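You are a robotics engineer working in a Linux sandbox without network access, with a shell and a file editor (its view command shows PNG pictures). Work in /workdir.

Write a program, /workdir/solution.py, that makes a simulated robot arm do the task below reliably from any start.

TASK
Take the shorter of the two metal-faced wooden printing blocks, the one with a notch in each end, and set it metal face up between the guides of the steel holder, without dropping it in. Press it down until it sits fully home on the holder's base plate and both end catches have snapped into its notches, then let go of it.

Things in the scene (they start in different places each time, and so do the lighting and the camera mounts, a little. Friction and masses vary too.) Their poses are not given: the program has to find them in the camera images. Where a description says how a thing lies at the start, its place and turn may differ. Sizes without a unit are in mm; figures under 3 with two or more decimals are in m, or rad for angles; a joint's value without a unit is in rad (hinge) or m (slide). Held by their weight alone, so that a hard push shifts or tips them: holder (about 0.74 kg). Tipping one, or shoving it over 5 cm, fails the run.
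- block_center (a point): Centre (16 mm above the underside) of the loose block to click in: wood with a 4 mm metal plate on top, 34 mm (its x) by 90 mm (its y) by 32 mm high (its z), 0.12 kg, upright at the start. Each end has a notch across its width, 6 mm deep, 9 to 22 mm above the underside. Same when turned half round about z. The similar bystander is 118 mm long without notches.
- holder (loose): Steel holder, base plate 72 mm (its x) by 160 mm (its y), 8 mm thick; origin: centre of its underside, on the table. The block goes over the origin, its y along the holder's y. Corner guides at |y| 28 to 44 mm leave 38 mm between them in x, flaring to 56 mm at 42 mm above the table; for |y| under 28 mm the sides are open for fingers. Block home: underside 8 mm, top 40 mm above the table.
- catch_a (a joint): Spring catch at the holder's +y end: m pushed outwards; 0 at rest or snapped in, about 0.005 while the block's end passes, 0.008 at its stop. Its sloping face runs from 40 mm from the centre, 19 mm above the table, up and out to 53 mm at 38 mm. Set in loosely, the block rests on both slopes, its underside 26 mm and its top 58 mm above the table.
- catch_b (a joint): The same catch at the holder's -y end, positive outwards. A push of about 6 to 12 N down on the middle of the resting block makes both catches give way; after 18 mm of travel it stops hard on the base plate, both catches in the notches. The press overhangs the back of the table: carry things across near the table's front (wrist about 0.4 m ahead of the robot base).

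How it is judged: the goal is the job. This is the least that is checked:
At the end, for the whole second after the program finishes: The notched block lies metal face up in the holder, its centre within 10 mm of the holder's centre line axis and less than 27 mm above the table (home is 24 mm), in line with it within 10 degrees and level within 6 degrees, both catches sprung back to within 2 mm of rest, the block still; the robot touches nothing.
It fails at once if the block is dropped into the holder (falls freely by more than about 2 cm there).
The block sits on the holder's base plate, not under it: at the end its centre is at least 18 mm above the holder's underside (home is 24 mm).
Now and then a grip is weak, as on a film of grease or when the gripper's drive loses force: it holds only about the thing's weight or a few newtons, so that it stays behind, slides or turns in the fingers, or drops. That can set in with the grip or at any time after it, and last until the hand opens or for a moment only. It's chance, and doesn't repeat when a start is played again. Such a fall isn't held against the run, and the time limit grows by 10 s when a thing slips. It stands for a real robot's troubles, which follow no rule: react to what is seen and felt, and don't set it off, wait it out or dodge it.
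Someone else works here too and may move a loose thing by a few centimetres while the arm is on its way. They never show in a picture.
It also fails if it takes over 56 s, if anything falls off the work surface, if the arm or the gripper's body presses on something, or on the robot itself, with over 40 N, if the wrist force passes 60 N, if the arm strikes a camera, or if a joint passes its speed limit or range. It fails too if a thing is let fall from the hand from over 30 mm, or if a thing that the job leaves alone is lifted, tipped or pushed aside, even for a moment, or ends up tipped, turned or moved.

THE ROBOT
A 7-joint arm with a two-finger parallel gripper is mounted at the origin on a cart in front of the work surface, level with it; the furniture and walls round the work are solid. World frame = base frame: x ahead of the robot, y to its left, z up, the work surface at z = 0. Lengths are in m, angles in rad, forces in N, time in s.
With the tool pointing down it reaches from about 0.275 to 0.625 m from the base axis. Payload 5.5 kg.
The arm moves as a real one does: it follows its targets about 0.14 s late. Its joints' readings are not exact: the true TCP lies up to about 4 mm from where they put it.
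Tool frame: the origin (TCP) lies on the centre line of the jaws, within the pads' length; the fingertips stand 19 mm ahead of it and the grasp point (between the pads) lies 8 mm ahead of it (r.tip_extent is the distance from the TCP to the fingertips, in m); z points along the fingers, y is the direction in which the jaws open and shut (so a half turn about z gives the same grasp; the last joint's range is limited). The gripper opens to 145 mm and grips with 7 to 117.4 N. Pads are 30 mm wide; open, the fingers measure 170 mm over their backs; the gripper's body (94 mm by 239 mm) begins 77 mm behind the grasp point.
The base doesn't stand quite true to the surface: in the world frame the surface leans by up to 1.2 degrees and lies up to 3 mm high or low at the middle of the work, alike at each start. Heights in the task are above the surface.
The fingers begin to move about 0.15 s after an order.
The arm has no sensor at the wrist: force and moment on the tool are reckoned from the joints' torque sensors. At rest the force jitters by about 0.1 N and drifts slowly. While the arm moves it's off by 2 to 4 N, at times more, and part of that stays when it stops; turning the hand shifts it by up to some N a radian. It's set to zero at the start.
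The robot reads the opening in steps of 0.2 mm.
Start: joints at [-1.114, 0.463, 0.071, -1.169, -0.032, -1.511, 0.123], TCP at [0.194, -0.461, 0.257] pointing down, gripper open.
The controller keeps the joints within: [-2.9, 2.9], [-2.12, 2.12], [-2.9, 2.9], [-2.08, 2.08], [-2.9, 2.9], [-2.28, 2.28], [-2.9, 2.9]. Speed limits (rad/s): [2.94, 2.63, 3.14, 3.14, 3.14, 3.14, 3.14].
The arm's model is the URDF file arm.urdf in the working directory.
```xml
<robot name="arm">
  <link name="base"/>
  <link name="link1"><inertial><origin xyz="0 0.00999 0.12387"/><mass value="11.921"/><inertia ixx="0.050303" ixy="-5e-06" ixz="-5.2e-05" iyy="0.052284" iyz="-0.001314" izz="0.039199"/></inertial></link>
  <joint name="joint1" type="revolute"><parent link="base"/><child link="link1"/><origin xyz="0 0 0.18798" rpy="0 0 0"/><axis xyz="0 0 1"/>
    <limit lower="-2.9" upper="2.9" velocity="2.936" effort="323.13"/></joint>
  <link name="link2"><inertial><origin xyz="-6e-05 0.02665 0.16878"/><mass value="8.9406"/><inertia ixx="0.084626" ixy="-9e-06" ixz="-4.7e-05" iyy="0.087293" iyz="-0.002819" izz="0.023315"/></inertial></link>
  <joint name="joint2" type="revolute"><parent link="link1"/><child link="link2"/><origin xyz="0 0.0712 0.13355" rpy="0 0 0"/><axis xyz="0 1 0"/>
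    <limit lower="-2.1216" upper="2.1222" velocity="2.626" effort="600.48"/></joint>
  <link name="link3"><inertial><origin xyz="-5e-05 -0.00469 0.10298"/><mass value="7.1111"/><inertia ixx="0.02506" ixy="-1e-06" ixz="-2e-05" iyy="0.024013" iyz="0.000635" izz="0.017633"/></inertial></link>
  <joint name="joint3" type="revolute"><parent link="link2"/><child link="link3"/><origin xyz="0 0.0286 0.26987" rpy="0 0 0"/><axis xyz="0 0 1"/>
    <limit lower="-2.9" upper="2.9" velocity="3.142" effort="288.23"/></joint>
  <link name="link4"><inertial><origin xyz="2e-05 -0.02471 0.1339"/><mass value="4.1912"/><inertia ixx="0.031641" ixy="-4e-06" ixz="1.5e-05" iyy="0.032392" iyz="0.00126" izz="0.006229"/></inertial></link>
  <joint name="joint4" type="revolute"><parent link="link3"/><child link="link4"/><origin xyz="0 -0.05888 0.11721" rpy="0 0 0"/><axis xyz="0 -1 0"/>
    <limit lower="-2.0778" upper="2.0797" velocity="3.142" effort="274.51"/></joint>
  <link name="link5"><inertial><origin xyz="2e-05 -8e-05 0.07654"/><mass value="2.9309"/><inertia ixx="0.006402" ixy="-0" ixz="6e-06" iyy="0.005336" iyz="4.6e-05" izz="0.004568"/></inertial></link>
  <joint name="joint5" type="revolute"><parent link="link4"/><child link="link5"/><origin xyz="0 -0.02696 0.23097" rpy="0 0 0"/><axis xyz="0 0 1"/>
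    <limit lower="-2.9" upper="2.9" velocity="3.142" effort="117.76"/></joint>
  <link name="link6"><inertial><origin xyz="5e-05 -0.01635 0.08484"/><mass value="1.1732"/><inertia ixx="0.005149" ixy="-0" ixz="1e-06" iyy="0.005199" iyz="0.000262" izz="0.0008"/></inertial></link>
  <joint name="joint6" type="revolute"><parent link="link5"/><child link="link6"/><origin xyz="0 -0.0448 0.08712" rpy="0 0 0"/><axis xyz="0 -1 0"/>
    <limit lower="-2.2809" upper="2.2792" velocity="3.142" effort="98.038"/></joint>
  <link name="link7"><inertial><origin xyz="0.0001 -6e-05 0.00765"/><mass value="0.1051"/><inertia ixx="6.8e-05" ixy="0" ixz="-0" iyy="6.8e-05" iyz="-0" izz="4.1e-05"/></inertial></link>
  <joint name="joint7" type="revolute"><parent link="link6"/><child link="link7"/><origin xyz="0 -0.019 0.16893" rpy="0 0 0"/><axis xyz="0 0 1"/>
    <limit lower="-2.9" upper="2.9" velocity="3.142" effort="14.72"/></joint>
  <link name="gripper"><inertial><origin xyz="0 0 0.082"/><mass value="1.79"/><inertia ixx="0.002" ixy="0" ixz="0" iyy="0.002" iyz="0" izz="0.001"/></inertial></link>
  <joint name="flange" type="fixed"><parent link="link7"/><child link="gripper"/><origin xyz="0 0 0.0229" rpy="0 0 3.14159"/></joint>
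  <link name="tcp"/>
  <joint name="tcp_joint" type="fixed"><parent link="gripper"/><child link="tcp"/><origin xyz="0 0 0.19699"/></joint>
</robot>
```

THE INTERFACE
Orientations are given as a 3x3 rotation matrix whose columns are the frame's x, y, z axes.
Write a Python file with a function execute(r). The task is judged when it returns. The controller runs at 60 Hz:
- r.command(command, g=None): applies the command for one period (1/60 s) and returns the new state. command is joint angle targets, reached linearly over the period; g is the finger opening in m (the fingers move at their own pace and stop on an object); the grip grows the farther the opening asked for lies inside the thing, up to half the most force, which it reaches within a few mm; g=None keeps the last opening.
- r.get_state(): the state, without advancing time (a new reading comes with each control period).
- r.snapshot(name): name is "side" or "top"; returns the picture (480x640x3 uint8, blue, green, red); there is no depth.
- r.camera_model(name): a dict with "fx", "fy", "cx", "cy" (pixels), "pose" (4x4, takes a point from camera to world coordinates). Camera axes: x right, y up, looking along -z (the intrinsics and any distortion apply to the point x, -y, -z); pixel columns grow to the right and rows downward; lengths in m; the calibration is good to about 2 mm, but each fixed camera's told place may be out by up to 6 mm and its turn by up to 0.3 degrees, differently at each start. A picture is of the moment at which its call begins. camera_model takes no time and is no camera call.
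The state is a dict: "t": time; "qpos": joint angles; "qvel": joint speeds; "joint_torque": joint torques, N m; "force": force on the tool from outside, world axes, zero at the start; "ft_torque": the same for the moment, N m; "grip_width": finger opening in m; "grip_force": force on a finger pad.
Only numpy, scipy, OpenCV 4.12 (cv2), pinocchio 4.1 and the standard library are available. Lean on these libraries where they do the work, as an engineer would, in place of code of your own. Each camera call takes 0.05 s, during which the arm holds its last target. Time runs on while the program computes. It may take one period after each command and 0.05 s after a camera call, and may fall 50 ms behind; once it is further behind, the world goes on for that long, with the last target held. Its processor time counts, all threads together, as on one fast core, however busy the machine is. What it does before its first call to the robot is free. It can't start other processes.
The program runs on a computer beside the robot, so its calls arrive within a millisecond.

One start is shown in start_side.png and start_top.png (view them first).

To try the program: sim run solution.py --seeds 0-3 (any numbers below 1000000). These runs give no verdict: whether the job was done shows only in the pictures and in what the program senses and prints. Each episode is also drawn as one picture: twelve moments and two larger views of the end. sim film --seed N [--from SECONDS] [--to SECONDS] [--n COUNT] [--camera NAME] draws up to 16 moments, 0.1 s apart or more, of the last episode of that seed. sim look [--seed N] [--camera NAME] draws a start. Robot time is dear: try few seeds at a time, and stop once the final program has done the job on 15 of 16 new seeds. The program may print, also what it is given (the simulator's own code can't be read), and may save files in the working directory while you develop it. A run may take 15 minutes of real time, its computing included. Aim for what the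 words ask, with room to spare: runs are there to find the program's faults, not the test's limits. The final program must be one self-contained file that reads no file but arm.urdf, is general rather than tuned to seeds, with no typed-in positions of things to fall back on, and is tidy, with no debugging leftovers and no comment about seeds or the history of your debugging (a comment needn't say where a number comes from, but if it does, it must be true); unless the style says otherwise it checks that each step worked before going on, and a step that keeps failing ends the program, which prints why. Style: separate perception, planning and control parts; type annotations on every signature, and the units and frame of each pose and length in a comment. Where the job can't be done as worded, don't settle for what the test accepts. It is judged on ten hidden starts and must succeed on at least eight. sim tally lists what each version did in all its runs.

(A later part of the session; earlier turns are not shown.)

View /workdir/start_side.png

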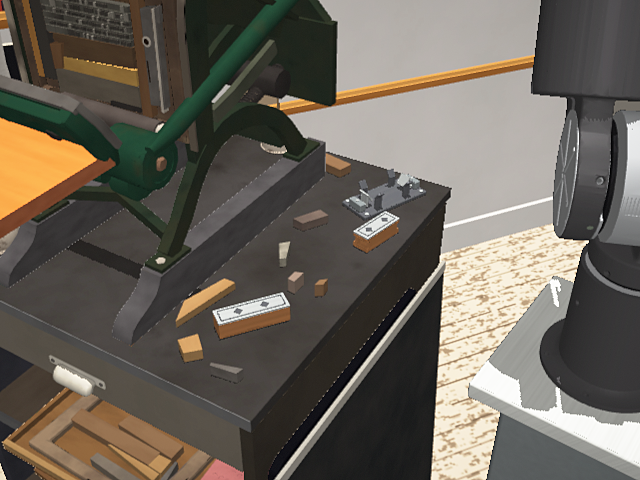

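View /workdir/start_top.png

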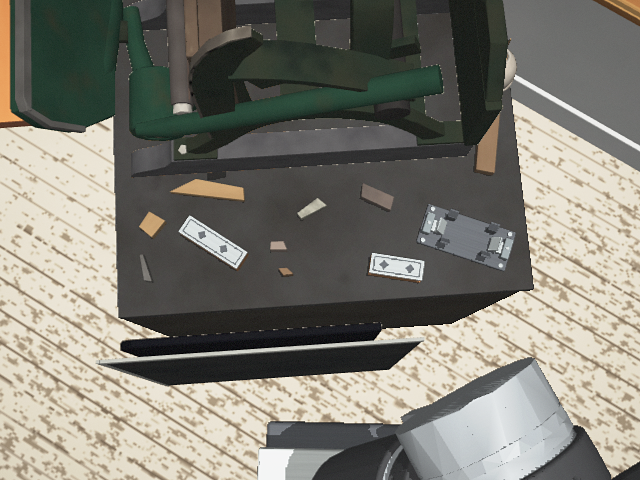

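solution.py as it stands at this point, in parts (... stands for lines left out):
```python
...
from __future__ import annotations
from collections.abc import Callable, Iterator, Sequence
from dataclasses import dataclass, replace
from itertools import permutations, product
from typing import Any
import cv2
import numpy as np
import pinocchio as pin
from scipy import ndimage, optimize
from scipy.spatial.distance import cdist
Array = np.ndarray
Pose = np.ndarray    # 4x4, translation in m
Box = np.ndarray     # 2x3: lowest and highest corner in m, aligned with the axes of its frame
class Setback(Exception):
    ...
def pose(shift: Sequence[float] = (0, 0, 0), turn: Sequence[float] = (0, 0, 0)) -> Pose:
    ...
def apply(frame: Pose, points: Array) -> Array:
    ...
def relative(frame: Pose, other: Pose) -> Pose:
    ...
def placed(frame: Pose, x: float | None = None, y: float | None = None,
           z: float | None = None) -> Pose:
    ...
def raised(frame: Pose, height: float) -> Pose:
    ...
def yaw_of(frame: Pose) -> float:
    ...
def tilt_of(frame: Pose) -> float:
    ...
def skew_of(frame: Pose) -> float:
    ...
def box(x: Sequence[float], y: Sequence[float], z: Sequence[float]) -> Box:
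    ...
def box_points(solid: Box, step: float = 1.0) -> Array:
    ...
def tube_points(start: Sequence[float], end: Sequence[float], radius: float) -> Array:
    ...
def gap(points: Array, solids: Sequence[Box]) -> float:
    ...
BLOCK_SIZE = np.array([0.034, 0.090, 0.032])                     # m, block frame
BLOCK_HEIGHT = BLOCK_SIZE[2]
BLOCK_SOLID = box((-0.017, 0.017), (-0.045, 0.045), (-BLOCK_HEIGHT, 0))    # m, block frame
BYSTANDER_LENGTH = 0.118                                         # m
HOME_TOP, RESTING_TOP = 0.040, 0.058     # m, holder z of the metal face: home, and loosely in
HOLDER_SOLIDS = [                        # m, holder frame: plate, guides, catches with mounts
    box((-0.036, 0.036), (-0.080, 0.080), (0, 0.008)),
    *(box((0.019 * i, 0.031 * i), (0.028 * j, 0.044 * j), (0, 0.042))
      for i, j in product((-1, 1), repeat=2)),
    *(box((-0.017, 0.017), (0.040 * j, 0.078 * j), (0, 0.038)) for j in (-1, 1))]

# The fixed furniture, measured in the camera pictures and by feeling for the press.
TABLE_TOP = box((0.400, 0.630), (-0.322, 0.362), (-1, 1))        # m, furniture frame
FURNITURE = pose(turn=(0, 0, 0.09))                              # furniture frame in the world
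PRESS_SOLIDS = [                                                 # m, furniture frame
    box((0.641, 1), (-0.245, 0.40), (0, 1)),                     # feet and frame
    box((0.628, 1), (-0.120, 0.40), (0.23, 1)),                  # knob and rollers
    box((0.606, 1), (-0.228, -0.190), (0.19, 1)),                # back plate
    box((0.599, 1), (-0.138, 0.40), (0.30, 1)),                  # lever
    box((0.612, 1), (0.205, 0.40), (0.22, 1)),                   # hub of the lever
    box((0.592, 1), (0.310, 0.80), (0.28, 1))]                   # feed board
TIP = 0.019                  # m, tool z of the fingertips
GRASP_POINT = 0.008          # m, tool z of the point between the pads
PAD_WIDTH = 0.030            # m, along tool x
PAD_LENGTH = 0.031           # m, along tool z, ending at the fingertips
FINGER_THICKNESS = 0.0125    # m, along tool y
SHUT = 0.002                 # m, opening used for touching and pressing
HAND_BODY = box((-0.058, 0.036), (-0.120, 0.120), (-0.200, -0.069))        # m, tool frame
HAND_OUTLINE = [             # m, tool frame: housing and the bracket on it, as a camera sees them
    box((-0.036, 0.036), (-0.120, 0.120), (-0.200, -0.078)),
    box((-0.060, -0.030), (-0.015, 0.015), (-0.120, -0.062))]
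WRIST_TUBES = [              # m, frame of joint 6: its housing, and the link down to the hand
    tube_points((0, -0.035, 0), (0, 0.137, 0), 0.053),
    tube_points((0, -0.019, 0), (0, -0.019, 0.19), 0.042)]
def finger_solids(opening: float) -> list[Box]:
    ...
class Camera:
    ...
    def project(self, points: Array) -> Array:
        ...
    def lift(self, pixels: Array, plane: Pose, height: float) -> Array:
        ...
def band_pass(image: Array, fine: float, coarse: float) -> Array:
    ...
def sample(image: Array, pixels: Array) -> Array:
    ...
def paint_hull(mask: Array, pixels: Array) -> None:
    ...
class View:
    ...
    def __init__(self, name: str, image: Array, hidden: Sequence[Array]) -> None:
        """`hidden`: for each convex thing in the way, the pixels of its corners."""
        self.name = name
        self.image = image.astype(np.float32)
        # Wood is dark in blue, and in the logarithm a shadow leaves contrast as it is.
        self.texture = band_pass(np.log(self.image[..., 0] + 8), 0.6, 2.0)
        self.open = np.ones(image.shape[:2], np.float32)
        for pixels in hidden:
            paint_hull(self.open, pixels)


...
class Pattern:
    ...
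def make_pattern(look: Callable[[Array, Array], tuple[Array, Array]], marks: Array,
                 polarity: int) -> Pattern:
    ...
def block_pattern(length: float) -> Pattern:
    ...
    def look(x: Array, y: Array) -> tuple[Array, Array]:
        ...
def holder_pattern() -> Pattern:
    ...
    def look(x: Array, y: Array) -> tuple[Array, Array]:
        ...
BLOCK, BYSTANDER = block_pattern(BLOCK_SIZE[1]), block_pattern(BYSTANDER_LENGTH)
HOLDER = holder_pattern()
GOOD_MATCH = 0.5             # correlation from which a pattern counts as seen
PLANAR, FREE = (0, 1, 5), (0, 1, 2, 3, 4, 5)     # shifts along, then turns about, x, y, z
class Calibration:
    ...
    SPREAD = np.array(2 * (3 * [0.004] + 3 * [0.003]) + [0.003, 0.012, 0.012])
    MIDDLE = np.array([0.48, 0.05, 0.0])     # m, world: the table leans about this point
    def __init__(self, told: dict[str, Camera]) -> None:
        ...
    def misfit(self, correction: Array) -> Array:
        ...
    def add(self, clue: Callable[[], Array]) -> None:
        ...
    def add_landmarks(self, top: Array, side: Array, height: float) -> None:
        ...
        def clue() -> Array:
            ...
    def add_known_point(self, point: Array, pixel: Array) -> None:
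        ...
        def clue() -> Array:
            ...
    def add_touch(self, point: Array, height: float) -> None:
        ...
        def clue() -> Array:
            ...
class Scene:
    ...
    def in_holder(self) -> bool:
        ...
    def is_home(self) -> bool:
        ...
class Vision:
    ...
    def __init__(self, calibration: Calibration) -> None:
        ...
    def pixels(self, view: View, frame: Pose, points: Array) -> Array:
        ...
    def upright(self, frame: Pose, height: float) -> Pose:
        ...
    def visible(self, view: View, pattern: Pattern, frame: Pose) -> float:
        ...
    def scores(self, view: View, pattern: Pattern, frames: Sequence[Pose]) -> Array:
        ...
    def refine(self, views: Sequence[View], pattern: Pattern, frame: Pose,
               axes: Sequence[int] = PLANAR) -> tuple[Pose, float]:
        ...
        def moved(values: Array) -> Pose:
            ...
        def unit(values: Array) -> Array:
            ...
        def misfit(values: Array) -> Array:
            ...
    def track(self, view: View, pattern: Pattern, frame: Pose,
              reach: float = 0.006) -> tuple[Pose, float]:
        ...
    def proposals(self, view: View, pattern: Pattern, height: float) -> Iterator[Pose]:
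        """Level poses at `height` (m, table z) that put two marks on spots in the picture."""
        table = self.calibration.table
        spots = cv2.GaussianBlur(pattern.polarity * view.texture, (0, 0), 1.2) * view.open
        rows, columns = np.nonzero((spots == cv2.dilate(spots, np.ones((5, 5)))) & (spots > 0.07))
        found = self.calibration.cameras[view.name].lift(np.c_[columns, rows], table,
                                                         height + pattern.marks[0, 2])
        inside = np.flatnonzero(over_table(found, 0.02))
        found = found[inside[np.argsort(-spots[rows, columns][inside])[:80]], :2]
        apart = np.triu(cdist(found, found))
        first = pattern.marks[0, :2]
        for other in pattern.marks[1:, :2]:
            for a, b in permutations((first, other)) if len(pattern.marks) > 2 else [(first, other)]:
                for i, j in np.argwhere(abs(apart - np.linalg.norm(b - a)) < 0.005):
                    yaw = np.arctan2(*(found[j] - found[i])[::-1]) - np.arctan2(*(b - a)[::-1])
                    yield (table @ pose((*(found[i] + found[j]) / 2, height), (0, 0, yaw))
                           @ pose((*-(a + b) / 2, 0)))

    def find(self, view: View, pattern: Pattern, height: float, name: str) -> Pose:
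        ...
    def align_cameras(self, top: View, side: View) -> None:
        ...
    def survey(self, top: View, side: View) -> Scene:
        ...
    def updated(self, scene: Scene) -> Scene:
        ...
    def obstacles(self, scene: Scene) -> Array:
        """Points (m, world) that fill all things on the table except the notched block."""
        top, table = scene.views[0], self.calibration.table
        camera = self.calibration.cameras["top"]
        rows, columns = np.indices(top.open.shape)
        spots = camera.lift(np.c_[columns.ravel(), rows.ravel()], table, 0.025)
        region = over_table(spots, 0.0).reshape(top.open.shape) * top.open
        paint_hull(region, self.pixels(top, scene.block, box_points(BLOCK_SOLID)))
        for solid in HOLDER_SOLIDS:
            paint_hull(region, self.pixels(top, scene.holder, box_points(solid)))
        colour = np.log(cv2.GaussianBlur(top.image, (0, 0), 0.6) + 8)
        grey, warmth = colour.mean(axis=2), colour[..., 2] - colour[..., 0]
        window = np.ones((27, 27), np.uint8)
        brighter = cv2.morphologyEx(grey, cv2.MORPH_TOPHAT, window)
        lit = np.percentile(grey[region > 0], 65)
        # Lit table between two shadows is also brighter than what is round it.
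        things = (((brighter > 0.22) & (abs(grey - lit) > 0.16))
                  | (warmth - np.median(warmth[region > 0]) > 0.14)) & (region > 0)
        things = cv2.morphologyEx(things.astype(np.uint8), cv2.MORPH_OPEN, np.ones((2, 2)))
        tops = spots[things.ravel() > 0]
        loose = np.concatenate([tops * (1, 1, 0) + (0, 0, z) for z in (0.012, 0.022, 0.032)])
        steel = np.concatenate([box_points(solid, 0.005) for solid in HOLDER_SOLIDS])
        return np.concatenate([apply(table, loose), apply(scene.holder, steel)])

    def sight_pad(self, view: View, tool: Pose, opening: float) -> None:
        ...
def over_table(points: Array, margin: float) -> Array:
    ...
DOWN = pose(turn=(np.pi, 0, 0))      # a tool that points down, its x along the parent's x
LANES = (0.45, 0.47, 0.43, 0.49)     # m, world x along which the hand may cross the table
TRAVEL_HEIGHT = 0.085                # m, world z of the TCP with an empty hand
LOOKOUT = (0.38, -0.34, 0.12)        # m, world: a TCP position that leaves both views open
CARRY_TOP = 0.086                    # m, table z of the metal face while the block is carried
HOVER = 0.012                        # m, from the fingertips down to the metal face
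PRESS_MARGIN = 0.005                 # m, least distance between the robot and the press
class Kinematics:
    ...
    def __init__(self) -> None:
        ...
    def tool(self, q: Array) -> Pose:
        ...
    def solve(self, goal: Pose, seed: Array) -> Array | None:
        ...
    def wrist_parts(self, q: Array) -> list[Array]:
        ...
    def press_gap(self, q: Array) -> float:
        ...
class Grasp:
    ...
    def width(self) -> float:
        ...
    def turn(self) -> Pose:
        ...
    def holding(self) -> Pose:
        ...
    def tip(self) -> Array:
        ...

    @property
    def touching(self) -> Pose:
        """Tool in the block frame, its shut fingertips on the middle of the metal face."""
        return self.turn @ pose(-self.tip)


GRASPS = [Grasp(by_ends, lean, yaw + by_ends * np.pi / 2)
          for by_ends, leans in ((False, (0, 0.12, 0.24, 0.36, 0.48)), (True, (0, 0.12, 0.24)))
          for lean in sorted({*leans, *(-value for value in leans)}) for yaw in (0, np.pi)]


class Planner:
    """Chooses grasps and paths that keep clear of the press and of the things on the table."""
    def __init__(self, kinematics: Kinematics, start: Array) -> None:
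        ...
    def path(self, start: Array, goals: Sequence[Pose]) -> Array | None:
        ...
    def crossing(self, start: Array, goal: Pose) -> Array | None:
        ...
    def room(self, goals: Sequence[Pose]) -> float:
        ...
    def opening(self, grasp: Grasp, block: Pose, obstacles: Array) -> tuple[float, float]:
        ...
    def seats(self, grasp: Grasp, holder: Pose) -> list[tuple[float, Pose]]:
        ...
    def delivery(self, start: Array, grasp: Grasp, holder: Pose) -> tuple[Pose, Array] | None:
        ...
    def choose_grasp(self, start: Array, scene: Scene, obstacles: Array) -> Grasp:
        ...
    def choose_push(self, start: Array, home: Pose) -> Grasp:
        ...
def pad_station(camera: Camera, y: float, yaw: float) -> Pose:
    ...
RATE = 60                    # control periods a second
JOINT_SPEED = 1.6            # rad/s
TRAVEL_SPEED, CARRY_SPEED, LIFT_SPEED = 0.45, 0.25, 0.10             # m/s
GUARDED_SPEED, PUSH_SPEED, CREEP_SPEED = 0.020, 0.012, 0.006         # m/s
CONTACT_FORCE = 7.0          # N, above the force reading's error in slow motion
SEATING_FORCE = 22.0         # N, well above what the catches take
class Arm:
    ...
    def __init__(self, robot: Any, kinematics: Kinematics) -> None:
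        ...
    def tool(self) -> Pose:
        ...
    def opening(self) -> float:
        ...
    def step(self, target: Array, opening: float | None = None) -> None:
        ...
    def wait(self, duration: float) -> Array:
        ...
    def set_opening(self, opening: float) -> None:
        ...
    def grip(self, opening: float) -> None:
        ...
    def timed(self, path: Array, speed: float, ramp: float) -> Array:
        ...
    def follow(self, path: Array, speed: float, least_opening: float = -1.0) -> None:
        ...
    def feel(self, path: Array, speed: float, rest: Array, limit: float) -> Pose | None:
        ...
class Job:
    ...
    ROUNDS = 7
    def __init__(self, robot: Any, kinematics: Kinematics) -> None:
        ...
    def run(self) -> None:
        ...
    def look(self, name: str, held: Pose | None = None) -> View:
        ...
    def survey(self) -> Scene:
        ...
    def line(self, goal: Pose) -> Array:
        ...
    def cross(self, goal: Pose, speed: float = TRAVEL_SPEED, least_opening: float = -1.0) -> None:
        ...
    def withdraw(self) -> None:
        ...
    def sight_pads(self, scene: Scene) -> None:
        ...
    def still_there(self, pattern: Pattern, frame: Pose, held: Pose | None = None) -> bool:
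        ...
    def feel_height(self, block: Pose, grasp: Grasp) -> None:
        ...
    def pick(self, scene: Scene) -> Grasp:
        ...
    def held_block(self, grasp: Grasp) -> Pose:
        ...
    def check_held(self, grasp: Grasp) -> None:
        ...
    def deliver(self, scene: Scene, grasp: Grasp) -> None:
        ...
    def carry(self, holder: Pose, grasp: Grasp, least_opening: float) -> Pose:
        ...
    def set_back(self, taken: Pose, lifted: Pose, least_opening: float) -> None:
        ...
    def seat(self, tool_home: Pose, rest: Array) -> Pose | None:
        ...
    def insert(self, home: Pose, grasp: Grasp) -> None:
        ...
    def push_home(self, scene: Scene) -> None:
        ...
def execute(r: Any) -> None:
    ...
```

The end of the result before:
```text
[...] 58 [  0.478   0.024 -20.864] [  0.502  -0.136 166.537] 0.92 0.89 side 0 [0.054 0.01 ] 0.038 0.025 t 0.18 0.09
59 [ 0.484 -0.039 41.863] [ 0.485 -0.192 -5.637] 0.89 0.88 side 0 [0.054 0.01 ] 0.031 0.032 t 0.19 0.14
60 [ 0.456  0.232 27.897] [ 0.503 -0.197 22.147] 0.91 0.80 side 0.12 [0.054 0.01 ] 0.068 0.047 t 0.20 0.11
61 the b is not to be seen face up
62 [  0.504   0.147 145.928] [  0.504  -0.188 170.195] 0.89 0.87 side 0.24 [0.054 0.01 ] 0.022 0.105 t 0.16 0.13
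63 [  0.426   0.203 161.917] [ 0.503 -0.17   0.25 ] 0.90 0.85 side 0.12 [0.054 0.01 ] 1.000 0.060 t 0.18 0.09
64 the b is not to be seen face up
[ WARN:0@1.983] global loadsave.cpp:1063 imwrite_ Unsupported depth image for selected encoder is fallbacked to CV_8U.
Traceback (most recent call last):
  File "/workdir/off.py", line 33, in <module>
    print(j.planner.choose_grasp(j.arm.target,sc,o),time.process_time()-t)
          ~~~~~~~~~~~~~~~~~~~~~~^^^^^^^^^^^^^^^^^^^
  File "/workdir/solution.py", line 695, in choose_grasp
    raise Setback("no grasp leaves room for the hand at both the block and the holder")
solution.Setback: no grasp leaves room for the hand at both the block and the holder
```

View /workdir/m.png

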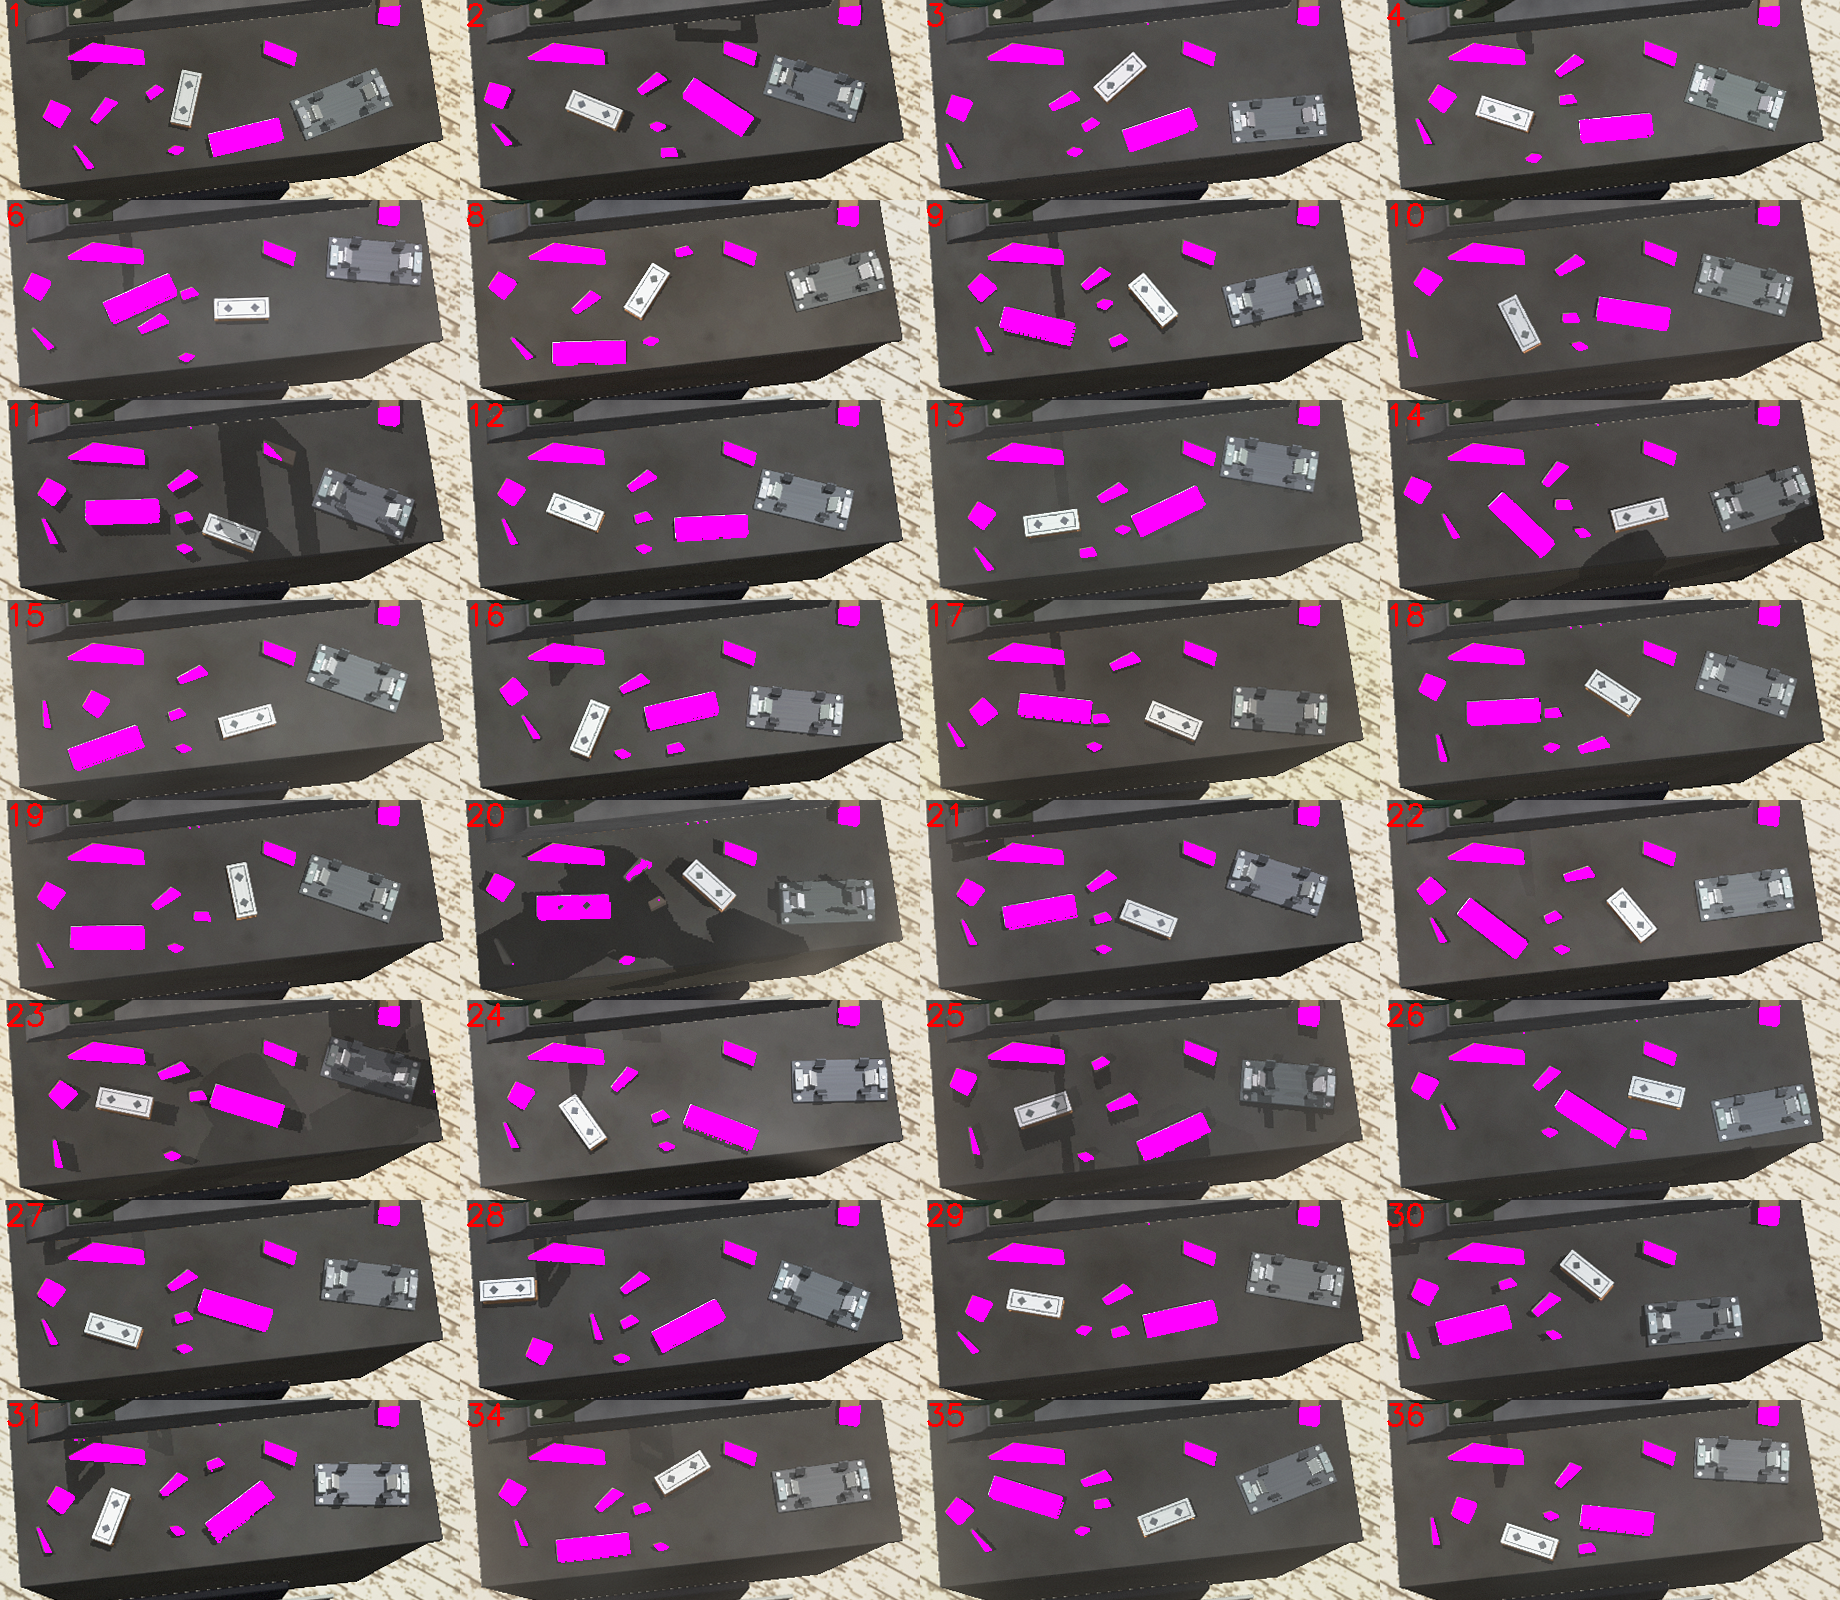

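```bash
cd /workdir; python3 - <<'E'
s=open('solution.py').read()
s=s.replace("yaw + by_ends * np.pi / 2)","yaw + (not by_ends) * np.pi / 2)")
s=s.replace("""        self.texture = band_pass(np.log(self.image[..., 0] + 8), 0.6, 2.0)
""","""        self.brightness = np.log(self.image[..., 0] + 8)
        self.texture = band_pass(self.brightness, 0.6, 2.0)
""")
s=s.replace("""        spots = cv2.GaussianBlur(pattern.polarity * view.texture, (0, 0), 1.2) * view.open
        rows, columns = np.nonzero((spots == cv2.dilate(spots, np.ones((5, 5)))) & (spots > 0.07))
""","""        smooth = cv2.GaussianBlur(-pattern.polarity * view.brightness, (0, 0), 1.8)
        xx, yy, xy = (cv2.Sobel(smooth, -1, *order) / 4 for order in ((2, 0), (0, 2), (1, 1)))
        spots = (xx + yy - np.hypot(xx - yy, 2 * xy)) / 2 * view.open     # the lesser curvature
        rows, columns = np.nonzero((spots == cv2.dilate(spots, np.ones((5, 5)))) & (spots > 0.01))
""")
s=s.replace("""        lit = np.percentile(grey[region > 0], 65)
        # Lit table between two shadows is also brighter than what is round it.
        things = (((brighter > 0.22) & (abs(grey - lit) > 0.16))
                  | (warmth - np.median(warmth[region > 0]) > 0.14)) & (region > 0)
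""","""        lit = (region > 0) & (abs(grey - np.percentile(grey[region > 0], 70)) < 0.12)
        warmer = warmth - np.median(warmth[lit])
        # Lit table between two shadows is also brighter than what is round it.
        bare = lit & (abs(warmer) < 0.05)
        things = (((brighter > 0.2) & ~bare) | (warmer > 0.14)) & (region > 0)
""")
s=s.replace("box((0.400, 0.630), (-0.322","box((0.400, 0.622), (-0.322")
open('solution.py','w').write(s)
E
OMP_NUM_THREADS=1 python3 off.py | tail -12;OMP_NUM_THREADS=1 python3 off2.py; python3 -c "
import cv2,numpy as np;cv2.imwrite('m.png',np.vstack([cv2.imread('m.png')[400:],cv2.imread('m2.png')[:1000]]))"
```

View /workdir/m.png

```text
over 1.0 0.16353194908224955 [0.0055 0.0013 0.     0.2272 0.    ]
over 0.6793285873284832 0.4350283369673966 [0.0087 0.0067 0.     0.5393 0.    ]
obs 0.07520457300000016 17840
Grasp(by_ends=False, lean=0, yaw=1.5707963267948966) 0.13700086299999992
survey 0.6730902990000001 [0.4627 0.2154 0.0321 7.5382 0.2375] [  0.5617  -0.1529  -0.0003 169.0025   0.2375] True [ 0.3522 -0.4401 -0.1887 -0.441  -0.3542  0.4424 -0.536   0.1609  0.1603  0.1479  0.2317 -0.3575  0.0224  0.0038  0.3455  0.0269  0.241   0.116   0.1069
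  0.1275 -0.1776 -0.4604  0.0857  0.4448 -0.2079 -0.1514  0.0372]
contact [ 0.5052 -0.1502  0.075 ] 0.016118923988578435
contact [0.5291 0.05   0.065 ] 0.0
contact [0.4866 0.24   0.065 ] 0.0009421066358270558
contact [0.4782 0.3497 0.0645] 0.0
obs 0.0654671910000002 17591
Grasp(by_ends=True, lean=0.24, yaw=0.0) 0.11756371799999998
1 [   0.503    0.135 -103.147] [ 0.493 -0.127 20.529] 0.89 0.87 side 0 [0.044 0.005] 0.019 0.014 t 0.19 0.12
2 [  0.485   0.221 156.487] [  0.518  -0.149 -18.691] 0.88 0.88 side 0.48 [0.054 0.01 ] 0.029 0.027 t 0.16 0.14
3 no grasp leaves room for the hand at both the block and the holder
4 [  0.479   0.237 -18.777] [  0.504  -0.15  160.823] 0.88 0.87 side 0.48 [0.054 0.01 ] 0.026 0.032 t 0.19 0.14
5 [ 0.498  0.077 44.58 ] [  0.499  -0.162 170.326] 0.89 0.88 end 0.24 [0.11 0.01] 0.031 1.000 t 0.20 0.10
6 [0.484 0.043 0.337] [  0.565  -0.185 174.033] 0.88 0.85 end 0.24 [0.108 0.009] 1.000 0.038 t 0.19 0.09
7 the b is not to be seen face up
8 no grasp leaves room for the hand at both the block and the holder
9 [  0.499   0.057 128.6  ] [   0.505   -0.146 -167.302] 0.88 0.85 side 0.48 [0.054 0.01 ] 0.076 0.020 t 0.18 0.11
10 [  0.462   0.212 -63.229] [  0.524  -0.166 -15.988] 0.89 0.88 side 0.24 [0.054 0.01 ] 0.102 0.006 t 0.19 0.10
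11 [  0.445   0.061 158.606] [  0.493  -0.163 158.418] 0.88 0.85 side 0.24 [0.054 0.01 ] 0.051 0.029 t 0.21 0.14
12 [  0.482   0.252 157.855] [  0.5    -0.13  165.317] 0.89 0.85 end 0.24 [0.11 0.01] 0.043 0.098 t 0.20 0.12
13 [0.463 0.225 7.261] [  0.561  -0.143 168.907] 0.88 0.90 end 0.24 [0.11 0.01] 1.000 0.034 t 0.16 0.11
14 [   0.474    0.014 -166.675] [ 0.5   -0.194 16.579] 0.88 0.85 end 0.12 [0.11 0.01] 1.000 0.053 t 0.20 0.12
15 [ 0.463  0.035 14.346] [  0.536  -0.155 159.386] 0.89 0.85 side 0.48 [0.054 0.01 ] 0.033 0.019 t 0.16 0.09
16 [ 0.454  0.228 66.947] [  0.481  -0.115 173.029] 0.90 0.86 side 0.12 [0.054  0.0092] 0.057 0.021 t 0.19 0.15
17 [  0.463   0.024 155.949] [  0.48   -0.155 173.989] 0.91 0.90 side 0.36 [0.054 0.01 ] 0.052 0.026 t 0.17 0.11
18 [  0.511   0.057 -34.765] [  0.525  -0.169 161.021] 0.91 0.89 side 0.48 [0.054 0.01 ] 0.037 0.034 t 0.20 0.11
19 no grasp leaves room for the hand at both the block and the holder
20 [  0.524   0.03  136.425] [ 0.495 -0.169  1.095] 0.90 0.89 side 0.48 [0.054 0.01 ] 0.041 0.015 t 0.20 0.12
21 [  0.468   0.065 -22.268] [  0.528  -0.155 -18.936] 0.90 0.82 side 0.48 [0.054 0.01 ] 0.054 0.022 t 0.17 0.10
22 [  0.473   0.027 128.556] [   0.507   -0.166 -173.105] 0.89 0.86 end 0.24 [0.11 0.01] 0.034 1.000 t 0.17 0.08
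23 [  0.498   0.237 -12.271] [  0.551  -0.178 162.155] 0.90 0.90 end 0.24 [0.11 0.01] 0.049 0.033 t 0.19 0.12
24 [  0.466   0.24  -55.139] [   0.531   -0.192 -179.716] 0.86 0.81 side 0.36 [0.054 0.01 ] 0.091 0.009 t 0.22 0.11
25 [ 0.486  0.239 17.568] [ 0.525 -0.172 -6.124] 0.90 0.84 end 0.12 [0.11 0.01] 0.057 0.042 t 0.21 0.10
26 [  0.511  -0.016 165.506] [ 0.475 -0.193  9.505] 0.86 0.89 end 0.12 [0.11 0.01] 0.041 1.000 t 0.17 0.13
27 [  0.452   0.255 162.74 ] [  0.525  -0.176 171.964] 0.88 0.85 side 0.48 [0.054 0.01 ] 0.044 0.020 t 0.21 0.11
28 no grasp leaves room for the hand at both the block and the holder
29 [  0.496   0.252 169.407] [  0.532  -0.185 -10.761] 0.88 0.89 end 0.12 [0.102 0.006] 0.030 0.034 t 0.17 0.10
30 [  0.543   0.1   139.931] [   0.464   -0.078 -175.858] 0.90 0.89 side 0.48 [0.054 0.01 ] 0.009 0.030 t 0.18 0.09
31 [ 0.475  0.259 68.967] [  0.525  -0.162 178.619] 0.88 0.72 side 0.48 [0.054 0.01 ] 0.084 0.010 t 0.17 0.09
32 [ 0.468  0.105 20.25 ] [  0.492  -0.169 171.786] 0.88 0.82 end 0 [0.11 0.01] 0.058 0.029 t 0.17 0.11
33 [  0.498   0.289 127.187] [  0.492  -0.182 -11.258] 0.81 0.80 side 0.24 [0.054 0.01 ] 0.028 0.026 t 0.17 0.12
34 [   0.545    0.074 -149.522] [ 0.522 -0.161  6.739] 0.89 0.88 end 0.24 [0.11   0.0094] 0.012 1.000 t 0.21 0.10
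35 [   0.47     0.036 -159.858] [   0.534   -0.17  -159.671] 0.89 0.91 end 0.24 [0.11 0.01] 1.000 0.053 t 0.19 0.09
36 [  0.432   0.195 160.963] [ 0.567 -0.163 -4.373] 0.90 0.85 end 0.24 [0.11 0.01] 1.000 0.040 t 0.19 0.10
37 [  0.496   0.104 129.322] [   0.55    -0.176 -170.849] 0.90 0.86 end 0.24 [0.11 0.01] 0.006 0.049 t 0.20 0.09
38 [ 0.483  0.021 -0.531] [ 0.512 -0.179  6.103] 0.89 0.89 end 0.12 [0.11 0.01] 1.000 0.049 t 0.18 0.09
39 [  0.465   0.056 -15.666] [  0.513  -0.16  171.078] 0.87 0.89 side 0.48 [0.054 0.01 ] 0.046 0.021 t 0.19 0.11
40 [  0.479   0.072 -51.41 ] [  0.51   -0.182 159.872] 0.89 0.88 side 0.36 [0.048 0.007] 0.086 0.047 t 0.18 0.15
41 [   0.505    0.026 -168.128] [   0.482   -0.193 -164.905] 0.89 0.92 end 0 [0.11 0.01] 0.039 0.034 t 0.19 0.11
42 [ 0.445  0.237 16.12 ] [   0.53    -0.166 -171.105] 0.86 0.83 end 0.12 [0.11 0.01] 1.000 0.034 t 0.20 0.09
43 no grasp leaves room for the hand at both the block and the holder
44 no grasp leaves room for the hand at both the block and the holder
45 [   0.463    0.054 -174.783] [   0.518   -0.16  -165.805] 0.86 0.85 side 0.48 [0.054 0.01 ] 0.024 0.017 t 0.21 0.12
46 [ 0.464  0.291 39.492] [ 0.523 -0.196  5.414] 0.87 0.85 side 0.48 [0.054 0.01 ] 0.040 0.017 t 0.20 0.12
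47 no grasp leaves room for the hand at both the block and the holder
48 [0.47  0.058 1.607] [   0.508   -0.156 -170.968] 0.88 0.81 side 0.48 [0.054 0.01 ] 0.020 0.013 t 0.18 0.09
49 [  0.469   0.234 -60.638] [ 0.512 -0.182  5.474] 0.89 0.88 end 0.24 [0.11 0.01] 0.009 1.000 t 0.21 0.09
50 [  0.48    0.209 -45.453] [   0.522   -0.17  -158.476] 0.89 0.88 side 0.36 [0.054 0.01 ] 0.058 0.011 t 0.20 0.10
51 no grasp leaves room for the hand at both the block and the holder
52 [  0.45    0.254 152.153] [  0.52   -0.158 157.466] 0.91 0.89 side 0.36 [0.054 0.01 ] 0.051 0.028 t 0.22 0.11
53 [   0.443    0.052 -169.114] [ 0.488 -0.146 19.8  ] 0.89 0.86 side 0.36 [0.054 0.01 ] 0.040 0.025 t 0.16 0.10
54 [ 0.502  0.08  34.905] [   0.471   -0.113 -176.442] 0.90 0.89 end 0.24 [0.11 0.01] 0.045 1.000 t 0.16 0.10
55 [  0.484   0.072 -88.535] [  0.487  -0.072 167.75 ] 0.83 0.78 side 0.24 [0.054 0.01 ] 1.000 0.023 t 0.21 0.12
56 [ 0.479  0.204 69.587] [   0.517   -0.156 -169.648] 0.90 0.85 side 0.36 [0.054 0.01 ] 0.074 0.005 t 0.17 0.10
57 [   0.478    0.033 -100.748] [  0.482  -0.15  172.693] 0.90 0.87 side 0 [0.054 0.01 ] 0.054 0.017 t 0.17 0.12
58 [  0.478   0.024 -20.864] [  0.502  -0.136 166.533] 0.92 0.89 end 0 [0.11 0.01] 0.036 0.025 t 0.19 0.09
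59 [ 0.484 -0.039 41.862] [ 0.485 -0.192 -5.638] 0.89 0.88 side 0.24 [0.054 0.01 ] 0.035 0.026 t 0.17 0.12
60 [ 0.456  0.232 27.898] [ 0.503 -0.197 22.147] 0.91 0.80 end 0.12 [0.11 0.01] 0.067 0.047 t 0.19 0.11
61 [ 0.544  0.11  85.775] [   0.502   -0.112 -170.539] 0.83 0.85 side 0.12 [0.054 0.01 ] 0.020 0.013 t 0.23 0.12
62 [  0.504   0.147 -34.073] [  0.504  -0.188 170.195] 0.90 0.87 side 0.48 [0.05   0.0076] 0.035 0.047 t 0.18 0.16
63 [  0.426   0.203 161.916] [ 0.503 -0.17   0.25 ] 0.90 0.85 end 0.12 [0.11 0.01] 1.000 0.060 t 0.19 0.11
64 [ 0.547  0.102 25.555] [ 0.483 -0.161 -8.429] 0.85 0.81 end 0.24 [0.11 0.01] 0.017 1.000 t 0.23 0.10
[ WARN:0@1.877] global loadsave.cpp:1063 imwrite_ Unsupported depth image for selected encoder is fallbacked to CV_8U.
```

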